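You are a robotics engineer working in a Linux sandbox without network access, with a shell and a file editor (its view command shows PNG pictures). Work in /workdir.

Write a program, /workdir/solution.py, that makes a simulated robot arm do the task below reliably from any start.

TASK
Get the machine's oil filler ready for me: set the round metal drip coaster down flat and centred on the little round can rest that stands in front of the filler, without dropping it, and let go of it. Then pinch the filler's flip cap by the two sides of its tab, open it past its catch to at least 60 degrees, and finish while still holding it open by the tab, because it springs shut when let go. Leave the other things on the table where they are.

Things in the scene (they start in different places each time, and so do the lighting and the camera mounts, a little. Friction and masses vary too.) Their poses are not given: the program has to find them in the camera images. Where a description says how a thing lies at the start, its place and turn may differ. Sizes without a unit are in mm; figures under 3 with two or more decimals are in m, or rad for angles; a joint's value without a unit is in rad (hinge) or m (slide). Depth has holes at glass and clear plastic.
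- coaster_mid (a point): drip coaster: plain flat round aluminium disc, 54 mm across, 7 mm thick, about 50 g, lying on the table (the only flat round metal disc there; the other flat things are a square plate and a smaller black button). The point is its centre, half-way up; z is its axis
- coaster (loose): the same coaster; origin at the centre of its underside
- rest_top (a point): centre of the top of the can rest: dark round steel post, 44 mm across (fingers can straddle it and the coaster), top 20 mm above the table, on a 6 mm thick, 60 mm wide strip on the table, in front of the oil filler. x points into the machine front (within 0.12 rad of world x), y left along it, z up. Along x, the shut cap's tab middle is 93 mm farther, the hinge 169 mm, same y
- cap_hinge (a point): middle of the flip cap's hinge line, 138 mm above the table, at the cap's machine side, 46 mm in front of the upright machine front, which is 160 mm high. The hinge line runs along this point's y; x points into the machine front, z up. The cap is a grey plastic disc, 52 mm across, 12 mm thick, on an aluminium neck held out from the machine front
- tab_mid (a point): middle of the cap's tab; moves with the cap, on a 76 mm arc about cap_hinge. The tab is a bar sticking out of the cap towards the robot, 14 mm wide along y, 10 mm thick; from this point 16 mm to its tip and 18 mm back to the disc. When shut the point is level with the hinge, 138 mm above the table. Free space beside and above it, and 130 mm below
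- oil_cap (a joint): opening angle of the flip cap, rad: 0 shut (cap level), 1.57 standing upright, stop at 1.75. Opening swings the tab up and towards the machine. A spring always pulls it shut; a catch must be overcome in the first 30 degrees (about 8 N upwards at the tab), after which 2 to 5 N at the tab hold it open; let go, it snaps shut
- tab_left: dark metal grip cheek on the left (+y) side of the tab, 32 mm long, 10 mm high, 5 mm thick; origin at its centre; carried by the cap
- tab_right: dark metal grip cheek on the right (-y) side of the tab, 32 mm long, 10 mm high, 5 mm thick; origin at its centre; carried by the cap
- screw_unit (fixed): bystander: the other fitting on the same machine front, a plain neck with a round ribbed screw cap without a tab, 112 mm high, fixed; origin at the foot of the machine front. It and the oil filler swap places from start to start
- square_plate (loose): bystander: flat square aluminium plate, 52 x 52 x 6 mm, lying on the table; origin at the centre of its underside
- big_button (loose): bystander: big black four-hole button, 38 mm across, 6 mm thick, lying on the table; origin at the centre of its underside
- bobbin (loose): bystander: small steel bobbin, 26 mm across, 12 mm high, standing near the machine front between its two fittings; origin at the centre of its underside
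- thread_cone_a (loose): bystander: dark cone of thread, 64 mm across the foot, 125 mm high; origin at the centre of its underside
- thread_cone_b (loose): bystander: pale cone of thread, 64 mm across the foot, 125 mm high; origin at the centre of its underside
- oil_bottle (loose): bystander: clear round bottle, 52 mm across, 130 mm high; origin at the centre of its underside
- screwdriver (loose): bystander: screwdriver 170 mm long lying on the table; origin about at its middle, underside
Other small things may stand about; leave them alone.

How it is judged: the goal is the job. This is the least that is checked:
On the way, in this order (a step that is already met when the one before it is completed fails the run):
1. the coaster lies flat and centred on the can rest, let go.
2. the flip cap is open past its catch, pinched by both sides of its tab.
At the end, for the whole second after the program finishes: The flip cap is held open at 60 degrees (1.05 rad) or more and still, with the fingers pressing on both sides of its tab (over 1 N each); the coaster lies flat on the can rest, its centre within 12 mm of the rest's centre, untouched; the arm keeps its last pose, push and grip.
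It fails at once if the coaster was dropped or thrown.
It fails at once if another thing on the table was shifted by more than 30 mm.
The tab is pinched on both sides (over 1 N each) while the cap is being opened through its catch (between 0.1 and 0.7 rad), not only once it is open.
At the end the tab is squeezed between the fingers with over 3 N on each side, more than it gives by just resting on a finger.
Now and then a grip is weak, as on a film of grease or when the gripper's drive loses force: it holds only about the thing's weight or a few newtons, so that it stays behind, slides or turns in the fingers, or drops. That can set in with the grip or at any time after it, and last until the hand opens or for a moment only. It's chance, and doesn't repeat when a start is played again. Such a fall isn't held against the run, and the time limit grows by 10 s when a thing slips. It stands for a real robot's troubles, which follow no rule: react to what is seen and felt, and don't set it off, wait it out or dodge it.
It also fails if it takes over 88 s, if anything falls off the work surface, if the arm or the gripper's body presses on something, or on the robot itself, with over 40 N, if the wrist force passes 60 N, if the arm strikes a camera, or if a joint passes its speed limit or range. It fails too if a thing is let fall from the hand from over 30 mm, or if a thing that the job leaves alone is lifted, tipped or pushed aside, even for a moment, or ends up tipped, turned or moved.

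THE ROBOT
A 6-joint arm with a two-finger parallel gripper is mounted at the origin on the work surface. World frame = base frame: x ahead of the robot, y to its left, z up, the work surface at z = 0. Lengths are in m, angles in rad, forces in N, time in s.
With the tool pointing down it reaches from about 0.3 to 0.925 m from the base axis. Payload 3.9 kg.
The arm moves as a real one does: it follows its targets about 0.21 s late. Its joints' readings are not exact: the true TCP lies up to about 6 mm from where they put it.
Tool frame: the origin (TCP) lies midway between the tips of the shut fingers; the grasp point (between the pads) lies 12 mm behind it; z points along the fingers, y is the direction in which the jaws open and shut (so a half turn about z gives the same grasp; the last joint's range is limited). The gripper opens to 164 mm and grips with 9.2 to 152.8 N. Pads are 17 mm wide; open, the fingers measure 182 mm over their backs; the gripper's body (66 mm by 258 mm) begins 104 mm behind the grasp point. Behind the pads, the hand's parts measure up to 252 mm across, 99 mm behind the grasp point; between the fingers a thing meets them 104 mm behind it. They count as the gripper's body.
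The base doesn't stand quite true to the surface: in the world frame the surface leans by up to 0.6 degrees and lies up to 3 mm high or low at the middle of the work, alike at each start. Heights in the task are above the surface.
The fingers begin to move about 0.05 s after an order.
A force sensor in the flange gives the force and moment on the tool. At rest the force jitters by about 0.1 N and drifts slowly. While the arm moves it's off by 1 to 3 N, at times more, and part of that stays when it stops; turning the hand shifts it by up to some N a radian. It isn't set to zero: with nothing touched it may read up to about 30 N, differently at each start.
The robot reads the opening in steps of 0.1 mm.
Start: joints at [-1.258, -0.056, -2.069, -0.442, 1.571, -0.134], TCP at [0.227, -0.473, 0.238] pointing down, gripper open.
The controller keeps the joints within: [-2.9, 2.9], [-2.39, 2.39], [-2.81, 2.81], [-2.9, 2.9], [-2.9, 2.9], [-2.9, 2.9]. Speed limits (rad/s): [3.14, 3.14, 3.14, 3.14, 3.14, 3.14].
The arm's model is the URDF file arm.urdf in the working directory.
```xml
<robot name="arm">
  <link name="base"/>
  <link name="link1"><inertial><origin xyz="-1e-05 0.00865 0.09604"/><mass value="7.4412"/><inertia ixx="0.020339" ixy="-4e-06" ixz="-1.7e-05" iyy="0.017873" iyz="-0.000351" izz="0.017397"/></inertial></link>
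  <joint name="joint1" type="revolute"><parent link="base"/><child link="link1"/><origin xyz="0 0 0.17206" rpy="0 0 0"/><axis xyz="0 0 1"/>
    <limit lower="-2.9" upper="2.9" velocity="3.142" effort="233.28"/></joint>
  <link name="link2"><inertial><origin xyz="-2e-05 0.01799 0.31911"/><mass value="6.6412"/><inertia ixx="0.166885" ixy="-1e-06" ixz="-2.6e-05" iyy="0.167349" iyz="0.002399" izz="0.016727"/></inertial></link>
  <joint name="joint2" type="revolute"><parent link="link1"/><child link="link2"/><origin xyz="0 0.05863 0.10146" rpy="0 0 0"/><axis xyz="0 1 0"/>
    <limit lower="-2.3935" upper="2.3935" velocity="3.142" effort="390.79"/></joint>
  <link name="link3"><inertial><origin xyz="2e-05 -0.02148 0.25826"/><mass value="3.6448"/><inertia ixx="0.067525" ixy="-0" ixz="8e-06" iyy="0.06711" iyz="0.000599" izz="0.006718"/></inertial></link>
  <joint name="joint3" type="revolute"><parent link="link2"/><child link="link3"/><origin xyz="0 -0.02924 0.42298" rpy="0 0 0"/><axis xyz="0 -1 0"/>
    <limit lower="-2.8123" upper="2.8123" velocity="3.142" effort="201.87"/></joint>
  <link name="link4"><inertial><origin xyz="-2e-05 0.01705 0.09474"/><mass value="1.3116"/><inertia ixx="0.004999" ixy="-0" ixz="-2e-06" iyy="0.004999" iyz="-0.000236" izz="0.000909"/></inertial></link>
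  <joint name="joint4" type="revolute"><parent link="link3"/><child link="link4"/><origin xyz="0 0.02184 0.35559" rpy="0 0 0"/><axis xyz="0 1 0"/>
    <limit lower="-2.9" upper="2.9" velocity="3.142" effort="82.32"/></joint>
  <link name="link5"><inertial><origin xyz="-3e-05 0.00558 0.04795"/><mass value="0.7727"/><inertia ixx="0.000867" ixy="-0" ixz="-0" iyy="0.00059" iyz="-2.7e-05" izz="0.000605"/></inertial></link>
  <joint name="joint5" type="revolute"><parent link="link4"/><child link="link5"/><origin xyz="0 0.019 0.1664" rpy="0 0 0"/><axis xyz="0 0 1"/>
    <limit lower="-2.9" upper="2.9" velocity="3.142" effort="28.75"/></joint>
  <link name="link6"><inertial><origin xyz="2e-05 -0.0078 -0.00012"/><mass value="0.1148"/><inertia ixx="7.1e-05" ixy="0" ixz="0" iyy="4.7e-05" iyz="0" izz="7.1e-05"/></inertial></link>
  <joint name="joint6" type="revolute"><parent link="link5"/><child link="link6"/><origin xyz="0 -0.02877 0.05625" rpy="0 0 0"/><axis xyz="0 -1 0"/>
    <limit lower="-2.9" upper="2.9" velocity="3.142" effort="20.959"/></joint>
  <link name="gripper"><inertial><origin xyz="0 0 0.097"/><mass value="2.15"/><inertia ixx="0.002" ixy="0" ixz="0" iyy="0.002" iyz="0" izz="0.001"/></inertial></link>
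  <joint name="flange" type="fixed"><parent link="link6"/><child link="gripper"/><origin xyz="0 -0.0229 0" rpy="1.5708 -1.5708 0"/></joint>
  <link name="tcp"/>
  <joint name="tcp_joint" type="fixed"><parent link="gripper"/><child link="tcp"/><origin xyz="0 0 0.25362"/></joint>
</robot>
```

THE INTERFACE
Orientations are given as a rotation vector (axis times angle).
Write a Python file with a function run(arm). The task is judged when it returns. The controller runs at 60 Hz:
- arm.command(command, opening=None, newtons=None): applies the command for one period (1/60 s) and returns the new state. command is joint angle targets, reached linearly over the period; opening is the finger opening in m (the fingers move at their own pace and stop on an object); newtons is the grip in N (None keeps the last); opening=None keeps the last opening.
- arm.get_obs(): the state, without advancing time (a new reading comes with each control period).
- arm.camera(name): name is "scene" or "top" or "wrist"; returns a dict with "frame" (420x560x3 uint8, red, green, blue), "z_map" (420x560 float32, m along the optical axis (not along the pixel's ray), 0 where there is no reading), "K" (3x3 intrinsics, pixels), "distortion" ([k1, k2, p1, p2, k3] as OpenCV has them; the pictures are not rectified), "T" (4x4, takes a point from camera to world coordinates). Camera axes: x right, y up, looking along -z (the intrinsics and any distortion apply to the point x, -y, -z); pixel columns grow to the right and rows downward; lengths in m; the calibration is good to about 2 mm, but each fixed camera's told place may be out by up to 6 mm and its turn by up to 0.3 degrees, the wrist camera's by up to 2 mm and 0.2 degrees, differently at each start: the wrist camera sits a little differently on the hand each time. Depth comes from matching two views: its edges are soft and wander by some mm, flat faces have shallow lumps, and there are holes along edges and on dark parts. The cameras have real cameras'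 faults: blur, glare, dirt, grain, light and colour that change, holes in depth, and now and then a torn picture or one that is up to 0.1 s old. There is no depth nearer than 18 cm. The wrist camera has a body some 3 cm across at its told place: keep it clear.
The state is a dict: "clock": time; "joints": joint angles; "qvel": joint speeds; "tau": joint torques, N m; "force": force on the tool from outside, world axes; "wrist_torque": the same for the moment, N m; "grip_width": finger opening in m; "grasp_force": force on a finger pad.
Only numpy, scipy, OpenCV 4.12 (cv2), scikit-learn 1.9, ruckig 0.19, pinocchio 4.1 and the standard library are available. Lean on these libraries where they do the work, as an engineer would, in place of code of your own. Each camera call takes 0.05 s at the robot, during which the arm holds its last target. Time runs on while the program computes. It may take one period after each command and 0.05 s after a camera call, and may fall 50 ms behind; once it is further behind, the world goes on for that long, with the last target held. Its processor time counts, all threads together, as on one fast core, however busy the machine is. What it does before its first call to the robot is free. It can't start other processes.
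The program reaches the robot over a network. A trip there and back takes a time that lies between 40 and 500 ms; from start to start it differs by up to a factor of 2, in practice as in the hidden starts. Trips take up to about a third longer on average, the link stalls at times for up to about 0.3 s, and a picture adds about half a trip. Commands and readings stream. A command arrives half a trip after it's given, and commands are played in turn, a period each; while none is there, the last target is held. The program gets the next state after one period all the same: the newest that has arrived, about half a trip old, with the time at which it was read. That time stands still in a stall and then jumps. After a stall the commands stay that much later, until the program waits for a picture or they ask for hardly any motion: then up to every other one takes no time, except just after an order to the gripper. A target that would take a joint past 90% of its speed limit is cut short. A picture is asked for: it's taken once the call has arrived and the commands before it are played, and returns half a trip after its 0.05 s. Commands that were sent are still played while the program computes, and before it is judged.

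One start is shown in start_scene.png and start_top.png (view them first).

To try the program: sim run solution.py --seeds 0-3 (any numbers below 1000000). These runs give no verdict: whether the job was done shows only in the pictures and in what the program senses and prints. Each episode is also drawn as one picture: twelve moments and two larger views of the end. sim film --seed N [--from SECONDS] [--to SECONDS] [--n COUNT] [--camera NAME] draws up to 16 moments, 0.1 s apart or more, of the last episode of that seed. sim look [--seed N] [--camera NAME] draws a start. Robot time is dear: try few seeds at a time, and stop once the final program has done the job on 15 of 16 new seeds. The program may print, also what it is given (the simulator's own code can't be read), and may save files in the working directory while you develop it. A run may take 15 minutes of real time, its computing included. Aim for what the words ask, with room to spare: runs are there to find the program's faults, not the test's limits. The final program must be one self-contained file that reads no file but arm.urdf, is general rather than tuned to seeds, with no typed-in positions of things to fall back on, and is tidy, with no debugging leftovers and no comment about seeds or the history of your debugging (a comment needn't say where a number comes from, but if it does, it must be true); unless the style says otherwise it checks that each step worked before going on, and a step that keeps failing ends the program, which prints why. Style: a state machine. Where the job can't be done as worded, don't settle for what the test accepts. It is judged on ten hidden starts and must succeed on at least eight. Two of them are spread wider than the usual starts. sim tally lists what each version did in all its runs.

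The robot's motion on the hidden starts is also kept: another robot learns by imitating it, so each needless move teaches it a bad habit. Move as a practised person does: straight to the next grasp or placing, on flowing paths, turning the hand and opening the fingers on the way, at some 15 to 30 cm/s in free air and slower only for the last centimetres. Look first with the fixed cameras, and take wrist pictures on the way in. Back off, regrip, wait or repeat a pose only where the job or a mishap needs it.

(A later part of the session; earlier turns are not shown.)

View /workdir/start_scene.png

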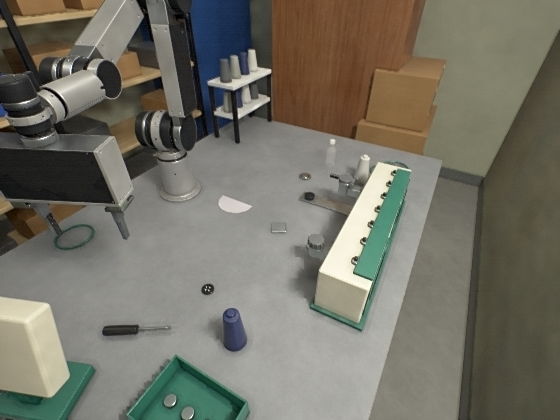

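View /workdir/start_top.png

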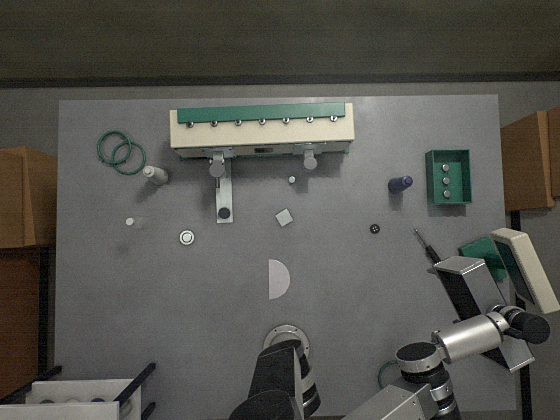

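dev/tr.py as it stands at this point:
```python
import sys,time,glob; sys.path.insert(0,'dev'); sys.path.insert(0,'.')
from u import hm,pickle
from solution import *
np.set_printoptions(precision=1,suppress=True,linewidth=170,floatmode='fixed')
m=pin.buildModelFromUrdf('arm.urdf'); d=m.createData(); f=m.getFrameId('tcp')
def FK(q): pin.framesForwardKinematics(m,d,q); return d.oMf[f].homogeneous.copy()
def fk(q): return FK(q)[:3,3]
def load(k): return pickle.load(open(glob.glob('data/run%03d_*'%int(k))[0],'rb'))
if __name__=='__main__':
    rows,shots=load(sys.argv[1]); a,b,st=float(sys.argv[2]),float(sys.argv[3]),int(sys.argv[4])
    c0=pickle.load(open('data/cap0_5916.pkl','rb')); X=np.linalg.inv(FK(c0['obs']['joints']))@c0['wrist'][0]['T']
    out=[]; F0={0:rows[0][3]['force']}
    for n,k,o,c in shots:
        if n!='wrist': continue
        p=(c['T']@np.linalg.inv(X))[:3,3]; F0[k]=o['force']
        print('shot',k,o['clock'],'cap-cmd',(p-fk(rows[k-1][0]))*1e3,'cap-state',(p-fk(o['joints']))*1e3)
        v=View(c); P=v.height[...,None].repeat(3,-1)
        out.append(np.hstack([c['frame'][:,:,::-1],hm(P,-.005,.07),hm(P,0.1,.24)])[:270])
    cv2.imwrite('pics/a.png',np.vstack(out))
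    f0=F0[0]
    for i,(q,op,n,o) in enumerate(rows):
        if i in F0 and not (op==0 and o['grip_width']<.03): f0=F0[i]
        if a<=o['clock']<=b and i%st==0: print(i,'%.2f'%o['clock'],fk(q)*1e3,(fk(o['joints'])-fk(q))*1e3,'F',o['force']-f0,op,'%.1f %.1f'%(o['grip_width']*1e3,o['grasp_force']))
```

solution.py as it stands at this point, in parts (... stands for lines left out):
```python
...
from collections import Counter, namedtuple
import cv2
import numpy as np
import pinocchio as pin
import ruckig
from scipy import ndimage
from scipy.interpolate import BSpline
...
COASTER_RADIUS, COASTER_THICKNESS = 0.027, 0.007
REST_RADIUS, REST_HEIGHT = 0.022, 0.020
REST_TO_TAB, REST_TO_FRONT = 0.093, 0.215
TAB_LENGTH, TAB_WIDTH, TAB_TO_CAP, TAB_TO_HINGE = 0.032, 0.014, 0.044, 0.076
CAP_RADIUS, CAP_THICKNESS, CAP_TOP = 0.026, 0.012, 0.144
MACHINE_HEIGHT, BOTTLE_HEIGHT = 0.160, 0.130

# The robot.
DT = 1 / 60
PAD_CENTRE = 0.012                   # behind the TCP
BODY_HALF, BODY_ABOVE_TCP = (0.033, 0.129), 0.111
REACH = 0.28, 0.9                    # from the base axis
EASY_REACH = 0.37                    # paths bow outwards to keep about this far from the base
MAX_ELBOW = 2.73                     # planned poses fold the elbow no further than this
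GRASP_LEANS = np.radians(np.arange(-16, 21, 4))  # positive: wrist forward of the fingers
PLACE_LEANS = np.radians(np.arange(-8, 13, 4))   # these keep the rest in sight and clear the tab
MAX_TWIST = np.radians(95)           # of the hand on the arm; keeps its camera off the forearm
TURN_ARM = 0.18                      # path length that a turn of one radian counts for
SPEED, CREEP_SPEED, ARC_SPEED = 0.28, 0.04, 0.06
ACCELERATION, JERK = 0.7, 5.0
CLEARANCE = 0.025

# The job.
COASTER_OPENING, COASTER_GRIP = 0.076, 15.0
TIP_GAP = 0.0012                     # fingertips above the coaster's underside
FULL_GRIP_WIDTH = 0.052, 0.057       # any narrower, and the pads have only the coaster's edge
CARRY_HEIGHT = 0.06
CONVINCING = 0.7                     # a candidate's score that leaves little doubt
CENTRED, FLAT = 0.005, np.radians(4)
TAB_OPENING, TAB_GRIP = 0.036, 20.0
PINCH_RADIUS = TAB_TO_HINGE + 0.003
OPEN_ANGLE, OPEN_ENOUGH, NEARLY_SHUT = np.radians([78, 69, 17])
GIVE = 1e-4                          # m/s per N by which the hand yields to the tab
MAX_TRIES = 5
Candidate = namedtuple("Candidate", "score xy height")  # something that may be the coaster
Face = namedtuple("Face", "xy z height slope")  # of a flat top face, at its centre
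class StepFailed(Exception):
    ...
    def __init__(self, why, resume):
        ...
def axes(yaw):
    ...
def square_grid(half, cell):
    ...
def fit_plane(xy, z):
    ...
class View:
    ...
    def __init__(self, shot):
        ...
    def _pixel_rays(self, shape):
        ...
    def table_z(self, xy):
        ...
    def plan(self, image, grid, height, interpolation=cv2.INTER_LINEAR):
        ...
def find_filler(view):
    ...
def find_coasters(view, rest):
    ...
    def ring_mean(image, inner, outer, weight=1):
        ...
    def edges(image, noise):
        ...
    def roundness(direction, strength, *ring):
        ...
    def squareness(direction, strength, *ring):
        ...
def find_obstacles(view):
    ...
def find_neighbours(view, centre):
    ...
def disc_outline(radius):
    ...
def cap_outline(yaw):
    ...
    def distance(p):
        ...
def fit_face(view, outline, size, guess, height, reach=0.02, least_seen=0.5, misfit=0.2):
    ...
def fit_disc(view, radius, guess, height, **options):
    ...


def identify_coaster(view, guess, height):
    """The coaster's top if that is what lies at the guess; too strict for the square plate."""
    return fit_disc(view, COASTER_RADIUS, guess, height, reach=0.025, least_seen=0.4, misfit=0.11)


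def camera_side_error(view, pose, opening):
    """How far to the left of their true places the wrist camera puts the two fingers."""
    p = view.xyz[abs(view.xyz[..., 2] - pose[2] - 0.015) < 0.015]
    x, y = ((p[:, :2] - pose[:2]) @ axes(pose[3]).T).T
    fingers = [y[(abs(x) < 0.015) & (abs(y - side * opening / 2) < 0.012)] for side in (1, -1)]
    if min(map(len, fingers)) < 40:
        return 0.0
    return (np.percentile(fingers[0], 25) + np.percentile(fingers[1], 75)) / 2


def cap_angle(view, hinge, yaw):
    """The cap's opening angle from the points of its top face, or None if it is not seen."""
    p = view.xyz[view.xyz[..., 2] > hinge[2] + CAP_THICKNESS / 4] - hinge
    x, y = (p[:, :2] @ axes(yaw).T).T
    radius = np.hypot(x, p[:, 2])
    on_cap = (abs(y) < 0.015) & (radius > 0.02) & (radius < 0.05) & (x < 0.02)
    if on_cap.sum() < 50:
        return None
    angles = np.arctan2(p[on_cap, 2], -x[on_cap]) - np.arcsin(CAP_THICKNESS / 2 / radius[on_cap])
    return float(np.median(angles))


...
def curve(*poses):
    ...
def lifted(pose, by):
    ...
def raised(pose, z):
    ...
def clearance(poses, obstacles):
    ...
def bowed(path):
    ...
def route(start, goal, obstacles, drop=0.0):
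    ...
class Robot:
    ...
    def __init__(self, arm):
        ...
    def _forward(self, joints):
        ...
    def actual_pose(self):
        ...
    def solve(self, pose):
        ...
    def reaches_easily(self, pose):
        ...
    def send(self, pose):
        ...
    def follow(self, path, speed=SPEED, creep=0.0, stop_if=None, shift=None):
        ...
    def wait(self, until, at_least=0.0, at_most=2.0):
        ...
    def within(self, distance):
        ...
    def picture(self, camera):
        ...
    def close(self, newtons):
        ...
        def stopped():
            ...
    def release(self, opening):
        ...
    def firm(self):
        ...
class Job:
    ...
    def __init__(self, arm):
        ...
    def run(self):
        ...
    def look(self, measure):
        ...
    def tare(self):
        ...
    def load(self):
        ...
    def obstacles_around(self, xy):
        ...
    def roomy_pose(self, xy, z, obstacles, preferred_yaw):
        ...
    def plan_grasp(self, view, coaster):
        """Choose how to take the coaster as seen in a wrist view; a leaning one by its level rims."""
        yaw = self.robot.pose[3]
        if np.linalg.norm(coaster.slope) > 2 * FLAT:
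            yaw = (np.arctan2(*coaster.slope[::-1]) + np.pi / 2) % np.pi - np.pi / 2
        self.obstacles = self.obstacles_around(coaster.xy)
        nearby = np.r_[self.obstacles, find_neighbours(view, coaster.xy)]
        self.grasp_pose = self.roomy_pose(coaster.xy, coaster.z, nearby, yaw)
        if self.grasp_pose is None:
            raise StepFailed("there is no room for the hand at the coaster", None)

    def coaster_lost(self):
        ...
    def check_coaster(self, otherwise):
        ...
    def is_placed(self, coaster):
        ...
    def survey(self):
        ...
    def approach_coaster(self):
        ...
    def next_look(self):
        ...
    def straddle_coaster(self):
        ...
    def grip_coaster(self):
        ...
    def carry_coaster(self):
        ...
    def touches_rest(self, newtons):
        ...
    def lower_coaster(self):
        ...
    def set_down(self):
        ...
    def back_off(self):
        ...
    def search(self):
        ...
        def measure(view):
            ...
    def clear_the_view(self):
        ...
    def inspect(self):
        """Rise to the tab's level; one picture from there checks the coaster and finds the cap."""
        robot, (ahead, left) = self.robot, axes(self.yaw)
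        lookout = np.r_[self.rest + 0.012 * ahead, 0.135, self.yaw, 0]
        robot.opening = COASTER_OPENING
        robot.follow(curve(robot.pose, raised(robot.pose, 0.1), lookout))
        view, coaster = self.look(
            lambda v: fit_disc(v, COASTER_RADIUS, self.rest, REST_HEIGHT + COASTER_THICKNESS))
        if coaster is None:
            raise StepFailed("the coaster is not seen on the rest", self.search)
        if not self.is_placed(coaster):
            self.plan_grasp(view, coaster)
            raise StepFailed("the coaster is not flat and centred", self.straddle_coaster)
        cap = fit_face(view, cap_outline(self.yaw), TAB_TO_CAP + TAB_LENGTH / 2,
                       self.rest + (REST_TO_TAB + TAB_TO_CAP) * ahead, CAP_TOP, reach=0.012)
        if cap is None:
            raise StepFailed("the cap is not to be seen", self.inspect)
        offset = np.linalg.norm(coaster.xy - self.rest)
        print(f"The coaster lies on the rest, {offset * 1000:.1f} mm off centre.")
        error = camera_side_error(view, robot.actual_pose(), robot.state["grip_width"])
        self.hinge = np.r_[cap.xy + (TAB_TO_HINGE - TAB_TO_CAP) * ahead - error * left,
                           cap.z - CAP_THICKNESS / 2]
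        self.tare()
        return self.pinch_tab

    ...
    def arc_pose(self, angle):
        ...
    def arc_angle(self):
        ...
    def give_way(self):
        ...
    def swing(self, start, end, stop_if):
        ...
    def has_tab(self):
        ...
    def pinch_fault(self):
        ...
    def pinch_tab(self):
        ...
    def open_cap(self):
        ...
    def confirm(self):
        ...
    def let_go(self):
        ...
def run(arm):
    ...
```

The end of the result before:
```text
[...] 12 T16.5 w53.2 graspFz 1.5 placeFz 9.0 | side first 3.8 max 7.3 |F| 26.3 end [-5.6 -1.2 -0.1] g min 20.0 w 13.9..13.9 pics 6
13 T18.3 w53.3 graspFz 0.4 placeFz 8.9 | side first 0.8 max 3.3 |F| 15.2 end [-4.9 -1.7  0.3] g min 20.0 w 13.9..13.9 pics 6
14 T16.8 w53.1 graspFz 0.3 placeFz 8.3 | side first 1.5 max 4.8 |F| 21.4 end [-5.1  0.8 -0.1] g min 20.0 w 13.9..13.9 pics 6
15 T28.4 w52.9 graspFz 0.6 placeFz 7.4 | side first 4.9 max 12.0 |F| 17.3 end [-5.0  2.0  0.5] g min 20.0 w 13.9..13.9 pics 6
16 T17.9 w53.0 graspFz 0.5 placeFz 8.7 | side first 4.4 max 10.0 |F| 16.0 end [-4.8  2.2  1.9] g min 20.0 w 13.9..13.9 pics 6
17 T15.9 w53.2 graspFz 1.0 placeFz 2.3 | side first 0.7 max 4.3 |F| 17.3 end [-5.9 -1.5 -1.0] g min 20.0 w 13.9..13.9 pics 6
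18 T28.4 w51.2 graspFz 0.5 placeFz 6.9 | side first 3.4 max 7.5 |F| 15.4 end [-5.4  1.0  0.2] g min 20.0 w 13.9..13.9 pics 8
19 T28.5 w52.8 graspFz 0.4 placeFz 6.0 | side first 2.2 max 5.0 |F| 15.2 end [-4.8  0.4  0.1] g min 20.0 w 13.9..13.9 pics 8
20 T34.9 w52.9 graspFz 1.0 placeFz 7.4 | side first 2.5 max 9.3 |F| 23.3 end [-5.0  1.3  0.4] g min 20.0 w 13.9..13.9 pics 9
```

```bash
cd /workdir && cat > dev/z.py <<'E'
import sys; sys.path.insert(0,'dev')
from tr import *
for k in sys.argv[1:]:
    rows,shots=load(k)
    ws=[s for s in shots if s[0]=='wrist']
    w=np.array([r[3]['grip_width'] for r in rows]); g=np.array([r[3]['grasp_force'] for r in rows])
    hold=np.where((abs(w-.0535)<.003)&(g>5))[0]; a=hold[0]
    gp=fk(rows[a][0]); 
    s=[s for s in ws if s[1]<a][-1]; v=View(s[3]); c=identify_coaster(v,gp[:2],.007)
    out='%s grasp z %.1f '%(k,gp[2]*1e3)
    if c: out+='coaster h %.1f table %.1f | '%(c.height*1e3,v.table_z(c.xy)*1e3)
    for s in ws[:3]:
        v=View(s[3]); T=FK(s[2]['joints']); p=(v.xyz.reshape(-1,3)-T[:3,3])@T[:3,:3]; op=s[2]['grip_width']
        m_=(abs(p[:,0])<.02)&(abs(abs(p[:,1])-op/2-.004)<.012)&(p[:,2]<.012)&(p[:,2]>-.06)
        q=p[m_]
        if op>.07 and len(q)>20: out+='n%d ztip %.1f %.1f x %.1f; '%(len(q),np.percentile(q[:,2],90)*1e3,np.percentile(q[:,2],98)*1e3,np.median(q[:,0])*1e3)
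    print(out)
print(np.linalg.inv(T)@s[3]['T']*1000)
E
python dev/z.py 8 9 10 11 12 13 14 15 16 17 18 19 20 21
```

View /workdir/pics/a.png

```text
8 grasp z 3.1 coaster h 7.5 table 0.8 | n725 ztip -7.4 -0.2 x 8.4; n699 ztip -7.6 -2.2 x 8.9; 
9 grasp z 3.2 coaster h 7.6 table 0.8 | n759 ztip -5.2 3.0 x 7.4; n750 ztip -6.2 -0.2 x 7.7; 
10 grasp z 0.1 coaster h 7.5 table -2.2 | n824 ztip -5.4 1.2 x 6.7; n802 ztip -5.3 3.0 x 7.0; 
11 grasp z 2.2 coaster h 7.5 table -0.1 | n723 ztip -6.8 2.1 x 8.2; n718 ztip -6.6 0.4 x 8.6; 
12 grasp z 0.9 coaster h 7.5 table -3.2 | n670 ztip -4.9 0.2 x 7.9; n682 ztip -3.6 7.6 x 7.9; 
13 grasp z -3.9 coaster h 7.6 table -6.3 | n649 ztip -5.1 0.5 x 8.3; n638 ztip -5.1 2.1 x 8.2; 
14 grasp z 4.6 coaster h 7.5 table 2.3 | n840 ztip -7.0 0.5 x 5.8; n836 ztip -6.2 -0.3 x 6.2; 
15 grasp z 2.9 coaster h 7.5 table 0.6 | n761 ztip -8.2 0.7 x 8.3; n765 ztip -7.6 -0.1 x 8.1; 
16 grasp z 0.4 coaster h 7.5 table -2.0 | n739 ztip -7.7 3.1 x 8.8; n714 ztip -7.2 0.8 x 8.6; 
17 grasp z 1.1 coaster h 7.5 table -1.7 | n783 ztip -5.6 3.3 x 7.4; n775 ztip -5.6 0.5 x 7.2; 
18 grasp z 4.5 coaster h 7.4 table 0.6 | n764 ztip -7.9 -0.9 x 7.9; n764 ztip -7.6 2.4 x 8.3; 
19 grasp z 3.7 coaster h 7.5 table 0.6 | n756 ztip -8.2 1.3 x 7.7; n775 ztip -7.7 -0.7 x 8.2; 
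20 grasp z 3.8 coaster h 7.4 table 0.6 | n706 ztip -7.3 -0.1 x 8.2; n714 ztip -7.3 -2.5 x 8.5; n682 ztip -8.1 -0.0 x 8.8; 
21 grasp z -0.2 coaster h 7.5 table -1.9 | n697 ztip -4.1 5.7 x 8.1; n701 ztip -3.2 3.6 x 7.9; 
[[   0.2  981.3  192.4   67.5]
 [1000.0   -0.3    0.3  -17.9]
 [   0.4  192.4 -981.3 -232.3]
 [   0.0    0.0    0.0 1000.0]]
```

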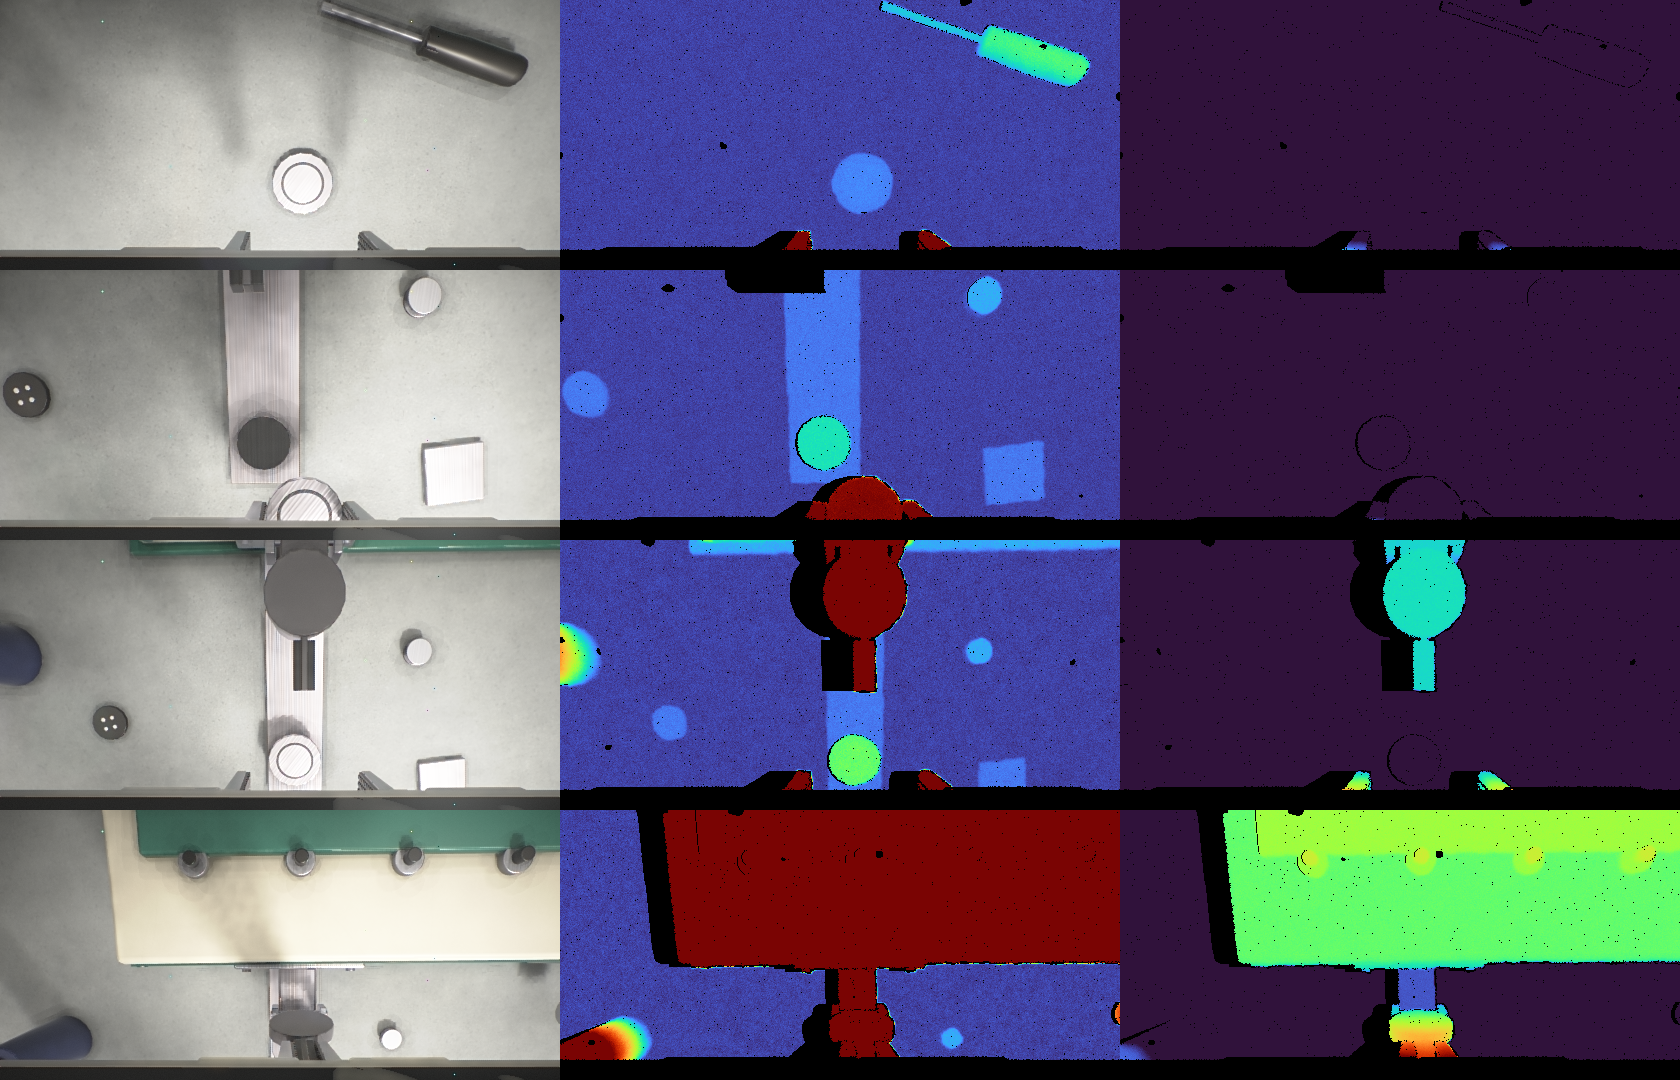

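```bash
cd /workdir && cat > dev/z2.py <<'E'
import sys; sys.path.insert(0,'dev')
from tr import *
ims=[];R=[]
for k in range(0,22):
    try: rows,shots=load(k)
    except Exception as e: continue
    ws=[s for s in shots if s[0]=='wrist']
    w=np.array([r[3]['grip_width'] for r in rows]); g=np.array([r[3]['grasp_force'] for r in rows])
    hold=np.where((abs(w-.0535)<.003)&(g>5))[0]; a=hold[0]; gp=fk(rows[a][0])
    s=[s for s in ws if s[1]<a][-1]; v=View(s[3]); c=identify_coaster(v,gp[:2],.007)
    gap=(gp[2]-c.z+.007)*1e3 if c else np.nan
    lean=np.degrees(pin.rpy.matrixToRpy(FK(rows[a][0])[:3,:3])[1])
    out='%2d gap %.1f lean %3.0f w %.1f |'%(k,gap,lean,w[a+5]*1e3)
    for s in ws:
        op=s[2]['grip_width']
        if op<.07: continue
        v=View(s[3]); T=FK(s[2]['joints']); p=(v.xyz.reshape(-1,3)-T[:3,3])@T[:3,:3]
        m_=(abs(p[:,0])<.015)&(abs(abs(p[:,1])-op/2)<.012)&(p[:,2]<.012)&(p[:,2]>-.06); q=p[m_]*1e3
        zs=np.sort(q[:,2])[::-1]
        out+=' [n%d op%.0f 20-60:%.1f 40-120:%.1f 60-200:%.1f]'%(len(q),op*1e3,zs[20:60].mean(),zs[40:120].mean(),zs[60:200].mean())
        if k in(19,21,14) and len(ims)<6:
            im=np.full((400,800,3),255,np.uint8)
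            for x,y,z in q:
                cv2.circle(im,(int(100+x*5),int(320+z*5)),1,(255,0,0) if y>0 else (0,0,255),-1); cv2.circle(im,(int(500+y*5),int(320+z*5)),1,(255,0,0) if y>0 else (0,0,255),-1)
            cv2.line(im,(0,320),(800,320),(0,0,0)); cv2.putText(im,str(k),(5,20),0,.7,(0,0,0)); ims.append(im)
    print(out)
cv2.imwrite('pics/a.png',np.vstack([np.hstack(ims[i:i+2]) for i in (0,2,4)]))
E
python dev/z2.py
```

View /workdir/pics/a.png

```text
 0 gap 1.0 lean   0 w 53.2 | [n798 op80 20-60:-12.4 40-120:-15.4 60-200:-18.3] [n800 op80 20-60:-3.9 40-120:-7.2 60-200:-10.4] [n754 op72 20-60:-4.2 40-120:-7.2 60-200:-10.6]
 1 gap 2.2 lean   0 w 53.0 | [n773 op76 20-60:-5.1 40-120:-7.8 60-200:-10.8] [n750 op76 20-60:-3.8 40-120:-6.6 60-200:-9.8]
 2 gap 1.8 lean  -0 w 53.2 | [n758 op76 20-60:-2.5 40-120:-5.9 60-200:-9.2] [n726 op76 20-60:-2.7 40-120:-5.9 60-200:-9.3]
 3 gap 1.8 lean   0 w 53.3 | [n788 op76 20-60:-2.2 40-120:-5.9 60-200:-9.1] [n775 op76 20-60:-2.4 40-120:-5.1 60-200:-8.6]
 4 gap 1.8 lean  -0 w 53.1 | [n714 op76 20-60:-4.1 40-120:-7.5 60-200:-10.9] [n703 op76 20-60:-3.6 40-120:-6.6 60-200:-10.0]
 5 gap 1.8 lean  -0 w 53.2 | [n630 op76 20-60:-3.2 40-120:-6.5 60-200:-9.9] [n615 op76 20-60:-2.2 40-120:-5.4 60-200:-9.1]
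 6 gap 1.8 lean   0 w 53.2 | [n597 op76 20-60:-4.2 40-120:-7.5 60-200:-10.8] [n602 op76 20-60:-4.3 40-120:-7.3 60-200:-10.6] [n593 op76 20-60:-2.6 40-120:-5.5 60-200:-8.9]
 7 gap 1.8 lean   0 w 52.9 | [n749 op76 20-60:-5.8 40-120:-9.2 60-200:-12.2] [n730 op76 20-60:-4.4 40-120:-7.7 60-200:-11.0] [n740 op76 20-60:-4.5 40-120:-7.6 60-200:-10.9]
 8 gap 1.8 lean   0 w 52.9 | [n713 op76 20-60:-5.4 40-120:-8.3 60-200:-11.6] [n694 op76 20-60:-5.1 40-120:-8.4 60-200:-12.0] [n713 op76 20-60:-4.8 40-120:-7.8 60-200:-11.1]
 9 gap 1.8 lean  -0 w 53.2 | [n748 op76 20-60:-2.8 40-120:-5.9 60-200:-9.5] [n739 op76 20-60:-3.5 40-120:-6.5 60-200:-9.6] [n737 op76 20-60:-3.4 40-120:-6.4 60-200:-9.8]
10 gap 1.8 lean   0 w 53.3 | [n808 op76 20-60:-3.2 40-120:-5.7 60-200:-8.9] [n791 op76 20-60:-2.5 40-120:-5.5 60-200:-8.6] [n769 op76 20-60:-2.1 40-120:-4.8 60-200:-7.8]
11 gap 1.8 lean   0 w 53.1 | [n712 op76 20-60:-4.3 40-120:-7.5 60-200:-10.9] [n713 op76 20-60:-4.0 40-120:-7.2 60-200:-10.5] [n718 op76 20-60:-4.4 40-120:-7.7 60-200:-11.1]
12 gap 3.6 lean -12 w 53.2 | [n662 op76 20-60:-3.2 40-120:-6.2 60-200:-9.6] [n670 op76 20-60:-1.1 40-120:-4.6 60-200:-8.1]
13 gap 1.8 lean   0 w 53.3 | [n641 op76 20-60:-3.2 40-120:-6.1 60-200:-9.4] [n634 op76 20-60:-2.7 40-120:-6.1 60-200:-9.4]
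14 gap 1.8 lean   0 w 53.1 | [n830 op76 20-60:-4.1 40-120:-6.9 60-200:-9.9] [n830 op76 20-60:-3.0 40-120:-6.1 60-200:-9.4]
15 gap 1.8 lean   0 w 52.9 | [n752 op76 20-60:-5.1 40-120:-8.7 60-200:-12.1] [n753 op76 20-60:-5.2 40-120:-8.1 60-200:-11.2]
16 gap 1.8 lean  -0 w 53.0 | [n734 op76 20-60:-4.8 40-120:-8.0 60-200:-11.3] [n712 op76 20-60:-4.5 40-120:-7.7 60-200:-10.8]
17 gap 2.4 lean  -4 w 53.2 | [n767 op76 20-60:-2.0 40-120:-5.8 60-200:-9.1] [n762 op76 20-60:-2.8 40-120:-5.8 60-200:-9.0]
18 gap 3.6 lean  12 w 51.2 | [n751 op76 20-60:-5.5 40-120:-8.7 60-200:-12.1] [n752 op76 20-60:-4.7 40-120:-8.1 60-200:-11.5] [n743 op76 20-60:-5.3 40-120:-8.3 60-200:-11.5]
19 gap 2.7 lean  12 w 52.8 | [n738 op76 20-60:-5.9 40-120:-8.9 60-200:-12.3] [n759 op76 20-60:-5.3 40-120:-8.2 60-200:-11.5] [n731 op76 20-60:-5.0 40-120:-8.3 60-200:-11.6]
20 gap 2.7 lean  12 w 52.9 | [n701 op76 20-60:-5.2 40-120:-8.2 60-200:-11.5] [n706 op76 20-60:-5.4 40-120:-8.2 60-200:-11.7] [n681 op76 20-60:-5.2 40-120:-8.6 60-200:-12.1] [n705 op76 20-60:-4.9 40-120:-8.2 60-200:-11.7]
21 gap 1.2 lean   0 w 53.4 | [n689 op76 20-60:-0.7 40-120:-4.7 60-200:-8.3] [n692 op76 20-60:-1.2 40-120:-4.2 60-200:-7.4]
```

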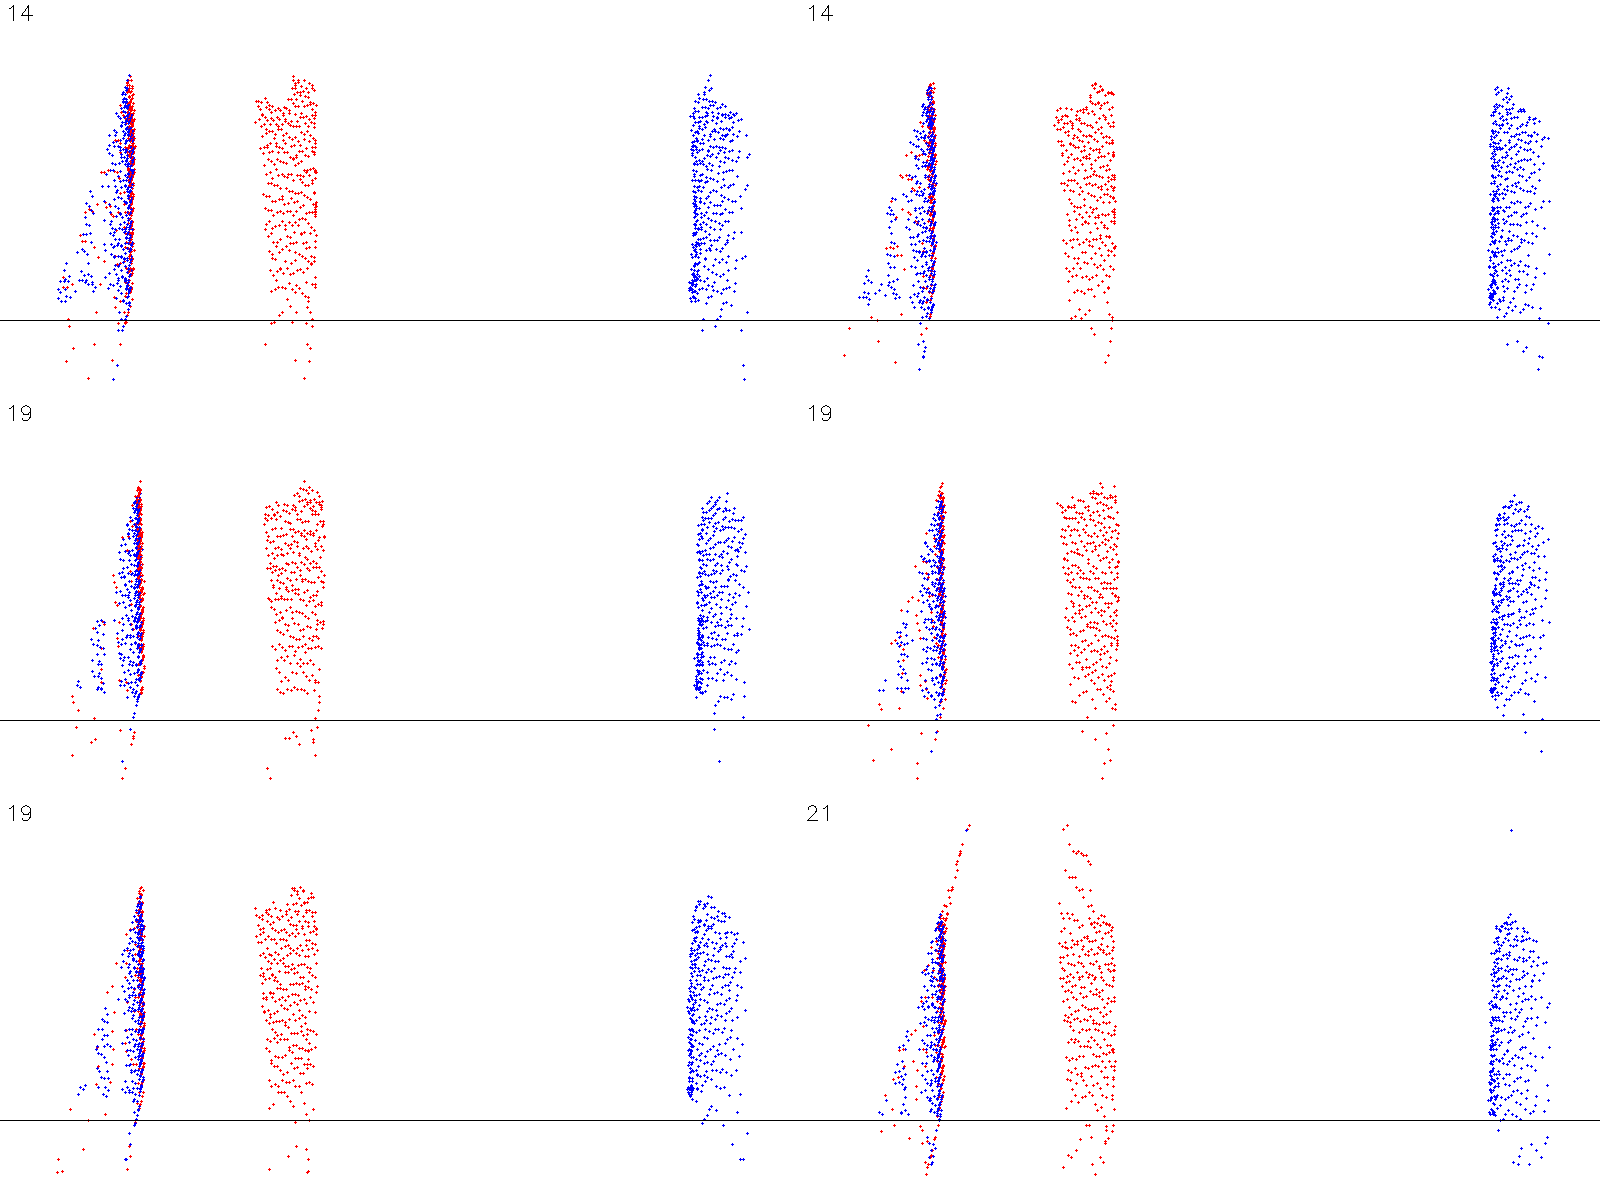

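```bash
cd /workdir && cp solution.py dev/solution_v1.py && python - <<'E'
s=open('solution.py').read()
old=s[s.index('def camera_side_error'):s.index('def cap_angle')]
new='''def camera_error(view, pose, opening):
    """How far to the left of and above their true places the wrist camera puts the open fingers."""
    p = view.xyz[abs(view.xyz[..., 2] - pose[2] - 0.01) < 0.02]
    x, y, z = ((p - pose[:3]) @ pin.rpy.rpyToMatrix(0, pose[4], pose[3])).T
    left, right = ((abs(x) < 0.015) & (abs(y - side * opening / 2) < 0.012) for side in (1, -1))
    if min(left.sum(), right.sum()) < 60:
        return 0.0, 0.0
    # The very lowest points are strays, and holes in the depth make a finger look short.
    tip = min(np.sort(z[finger])[20:60].mean() for finger in (left, right))
    return ((np.percentile(y[left], 25) + np.percentile(y[right], 75)) / 2,
            np.clip(tip - FINGERTIP_POINTS, -0.0035, 0.001))


'''
s=s.replace(old,new)
s=s.replace('''PAD_CENTRE = 0.012                   # behind the TCP
''','''PAD_CENTRE = 0.012                   # behind the TCP
FINGERTIP_POINTS = 0.0072            # a fingertip's depth points lie this far behind the TCP
''')
s=s.replace("TIP_GAP = 0.0012 ","TIP_GAP = 0.0016 ")
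old=s[s.index('''        yaw = self.robot.pose[3]
        if np.linalg.norm(coaster.slope)'''):s.index('''        if self.grasp_pose is None:''')]
new='''        robot, yaw = self.robot, self.robot.pose[3]
        if np.linalg.norm(coaster.slope) > 2 * FLAT:
            yaw = (np.arctan2(*coaster.slope[::-1]) + np.pi / 2) % np.pi - np.pi / 2
        self.obstacles = self.obstacles_around(coaster.xy)
        nearby = np.r_[self.obstacles, find_neighbours(view, coaster.xy)]
        _, too_high = camera_error(view, robot.actual_pose(), robot.state["grip_width"])
        self.grasp_pose = self.roomy_pose(coaster.xy, coaster.z - too_high, nearby, yaw)
'''
s=s.replace(old,new)
s=s.replace('''        error = camera_side_error(view, robot.actual_pose(), robot.state["grip_width"])
        self.hinge = np.r_[cap.xy + (TAB_TO_HINGE - TAB_TO_CAP) * ahead - error * left,
                           cap.z - CAP_THICKNESS / 2]
''','''        too_left, too_high = camera_error(view, robot.actual_pose(), robot.state["grip_width"])
        self.hinge = np.r_[cap.xy + (TAB_TO_HINGE - TAB_TO_CAP) * ahead - too_left * left,
                           cap.z - CAP_THICKNESS / 2 - too_high]
''')
open('solution.py','w').write(s)
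E
cat > dev/z3.py <<'E'
import sys; sys.path.insert(0,'dev')
from tr import *
import solution_v1 as old
for k in range(1,22):
    rows,shots=load(k); out='%2d'%k
    for s in shots:
        op=s[2]['grip_width']
        if s[0]!='wrist' or op<.07: continue
        v=View(s[3]); T=FK(s[2]['joints']); _,l,y=pin.rpy.matrixToRpy(T[:3,:3]); pose=np.r_[T[:3,3],y,l]
        a,b=camera_error(v,pose,op); out+='  [side %.1f (old %.1f) z %.1f]'%(a*1e3,old.camera_side_error(v,pose,op)*1e3,b*1e3)
    print(out)
E
python dev/z3.py; diff dev/solution_v1.py solution.py
```

```text
 1  [side -0.5 (old -0.5) z 0.4]  [side -0.2 (old -0.1) z -1.3]
 2  [side 1.4 (old 1.6) z -1.8]  [side 1.8 (old 1.8) z -2.7]
 3  [side -0.7 (old -0.6) z -1.7]  [side -0.2 (old -0.2) z -3.0]
 4  [side 0.0 (old 0.1) z -0.8]  [side 0.4 (old 0.4) z -2.2]
 5  [side -0.6 (old -0.5) z -1.0]  [side 0.4 (old 0.5) z -2.2]
 6  [side -1.4 (old -1.4) z -0.6]  [side 0.7 (old 0.7) z -1.5]  [side 0.1 (old 0.2) z -2.8]
 7  [side -1.3 (old -1.2) z 1.0]  [side 0.7 (old 0.8) z -0.4]  [side 0.2 (old 0.3) z -0.3]
 8  [side 0.7 (old 0.7) z -0.1]  [side 1.2 (old 1.2) z -0.4]  [side 1.0 (old 0.9) z -0.7]
 9  [side 1.7 (old 1.7) z -2.2]  [side 1.8 (old 1.9) z -1.9]  [side 1.8 (old 1.8) z -1.4]
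10  [side -0.2 (old -0.1) z -2.0]  [side -0.2 (old -0.2) z -2.7]  [side -0.1 (old -0.1) z -2.8]
11  [side 0.1 (old 0.2) z -0.7]  [side 0.6 (old 0.6) z -1.0]  [side 0.4 (old 0.3) z -0.8]
12  [side 0.1 (old 0.2) z -2.2]  [side 0.1 (old 0.2) z -3.0]
13  [side 0.9 (old 0.9) z -1.4]  [side 1.1 (old 1.2) z -1.4]
14  [side -0.4 (old -0.4) z -0.7]  [side -0.1 (old -0.1) z -2.6]
15  [side -0.3 (old -0.3) z 0.7]  [side -0.1 (old -0.0) z 0.2]
16  [side 0.7 (old 0.7) z 0.5]  [side 1.1 (old 1.1) z -0.4]
17  [side -1.8 (old -1.6) z -1.9]  [side -1.5 (old -1.4) z -1.9]
18  [side -1.3 (old -1.3) z 0.6]  [side -0.2 (old -0.2) z 0.3]  [side 0.2 (old 0.2) z 0.1]
19  [side -1.2 (old -1.1) z 1.0]  [side -0.4 (old -0.3) z 0.3]  [side 0.4 (old 0.4) z 0.2]
20  [side 0.7 (old 0.7) z 0.1]  [side 0.6 (old 0.6) z -0.3]  [side 0.8 (old 0.8) z 0.3]  [side 1.1 (old 1.1) z -0.4]
21  [side 0.1 (old 0.2) z -3.5]  [side -0.1 (old 0.1) z -3.5]
30a31
> FINGERTIP_POINTS = 0.0072            # a fingertip's depth points lie this far behind the TCP
45c46
< TIP_GAP = 0.0012                     # fingertips above the coaster's underside
---
> TIP_GAP = 0.0016                     # fingertips above the coaster's underside
289,296c290,300
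< def camera_side_error(view, pose, opening):
<     """How far to the left of their true places the wrist camera puts the two fingers."""
<     p = view.xyz[abs(view.xyz[..., 2] - pose[2] - 0.015) < 0.015]
<     x, y = ((p[:, :2] - pose[:2]) @ axes(pose[3]).T).T
<     fingers = [y[(abs(x) < 0.015) & (abs(y - side * opening / 2) < 0.012)] for side in (1, -1)]
<     if min(map(len, fingers)) < 40:
<         return 0.0
<     return (np.percentile(fingers[0], 25) + np.percentile(fingers[1], 75)) / 2
---
> def camera_error(view, pose, opening):
>     """How far to the left of and above their true places the wrist camera puts the open fingers."""
>     p = view.xyz[abs(view.xyz[..., 2] - pose[2] - 0.01) < 0.02]
>     x, y, z = ((p - pose[:3]) @ pin.rpy.rpyToMatrix(0, pose[4], pose[3])).T
>     left, right = ((abs(x) < 0.015) & (abs(y - side * opening / 2) < 0.012) for side in (1, -1))
>     if min(left.sum(), right.sum()) < 60:
>         return 0.0, 0.0
>     # The very lowest points are strays, and holes in the depth make a finger look short.
>     tip = min(np.sort(z[finger])[20:60].mean() for finger in (left, right))
>     return ((np.percentile(y[left], 25) + np.percentile(y[right], 75)) / 2,
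>             np.clip(tip - FINGERTIP_POINTS, -0.0035, 0.001))
565c569
<         yaw = self.robot.pose[3]
---
>         robot, yaw = self.robot, self.robot.pose[3]
570c574,575
<         self.grasp_pose = self.roomy_pose(coaster.xy, coaster.z, nearby, yaw)
---
>         _, too_high = camera_error(view, robot.actual_pose(), robot.state["grip_width"])
>         self.grasp_pose = self.roomy_pose(coaster.xy, coaster.z - too_high, nearby, yaw)
762,764c767,769
<         error = camera_side_error(view, robot.actual_pose(), robot.state["grip_width"])
<         self.hinge = np.r_[cap.xy + (TAB_TO_HINGE - TAB_TO_CAP) * ahead - error * left,
<                            cap.z - CAP_THICKNESS / 2]
---
>         too_left, too_high = camera_error(view, robot.actual_pose(), robot.state["grip_width"])
>         self.hinge = np.r_[cap.xy + (TAB_TO_HINGE - TAB_TO_CAP) * ahead - too_left * left,
>                            cap.z - CAP_THICKNESS / 2 - too_high]
```

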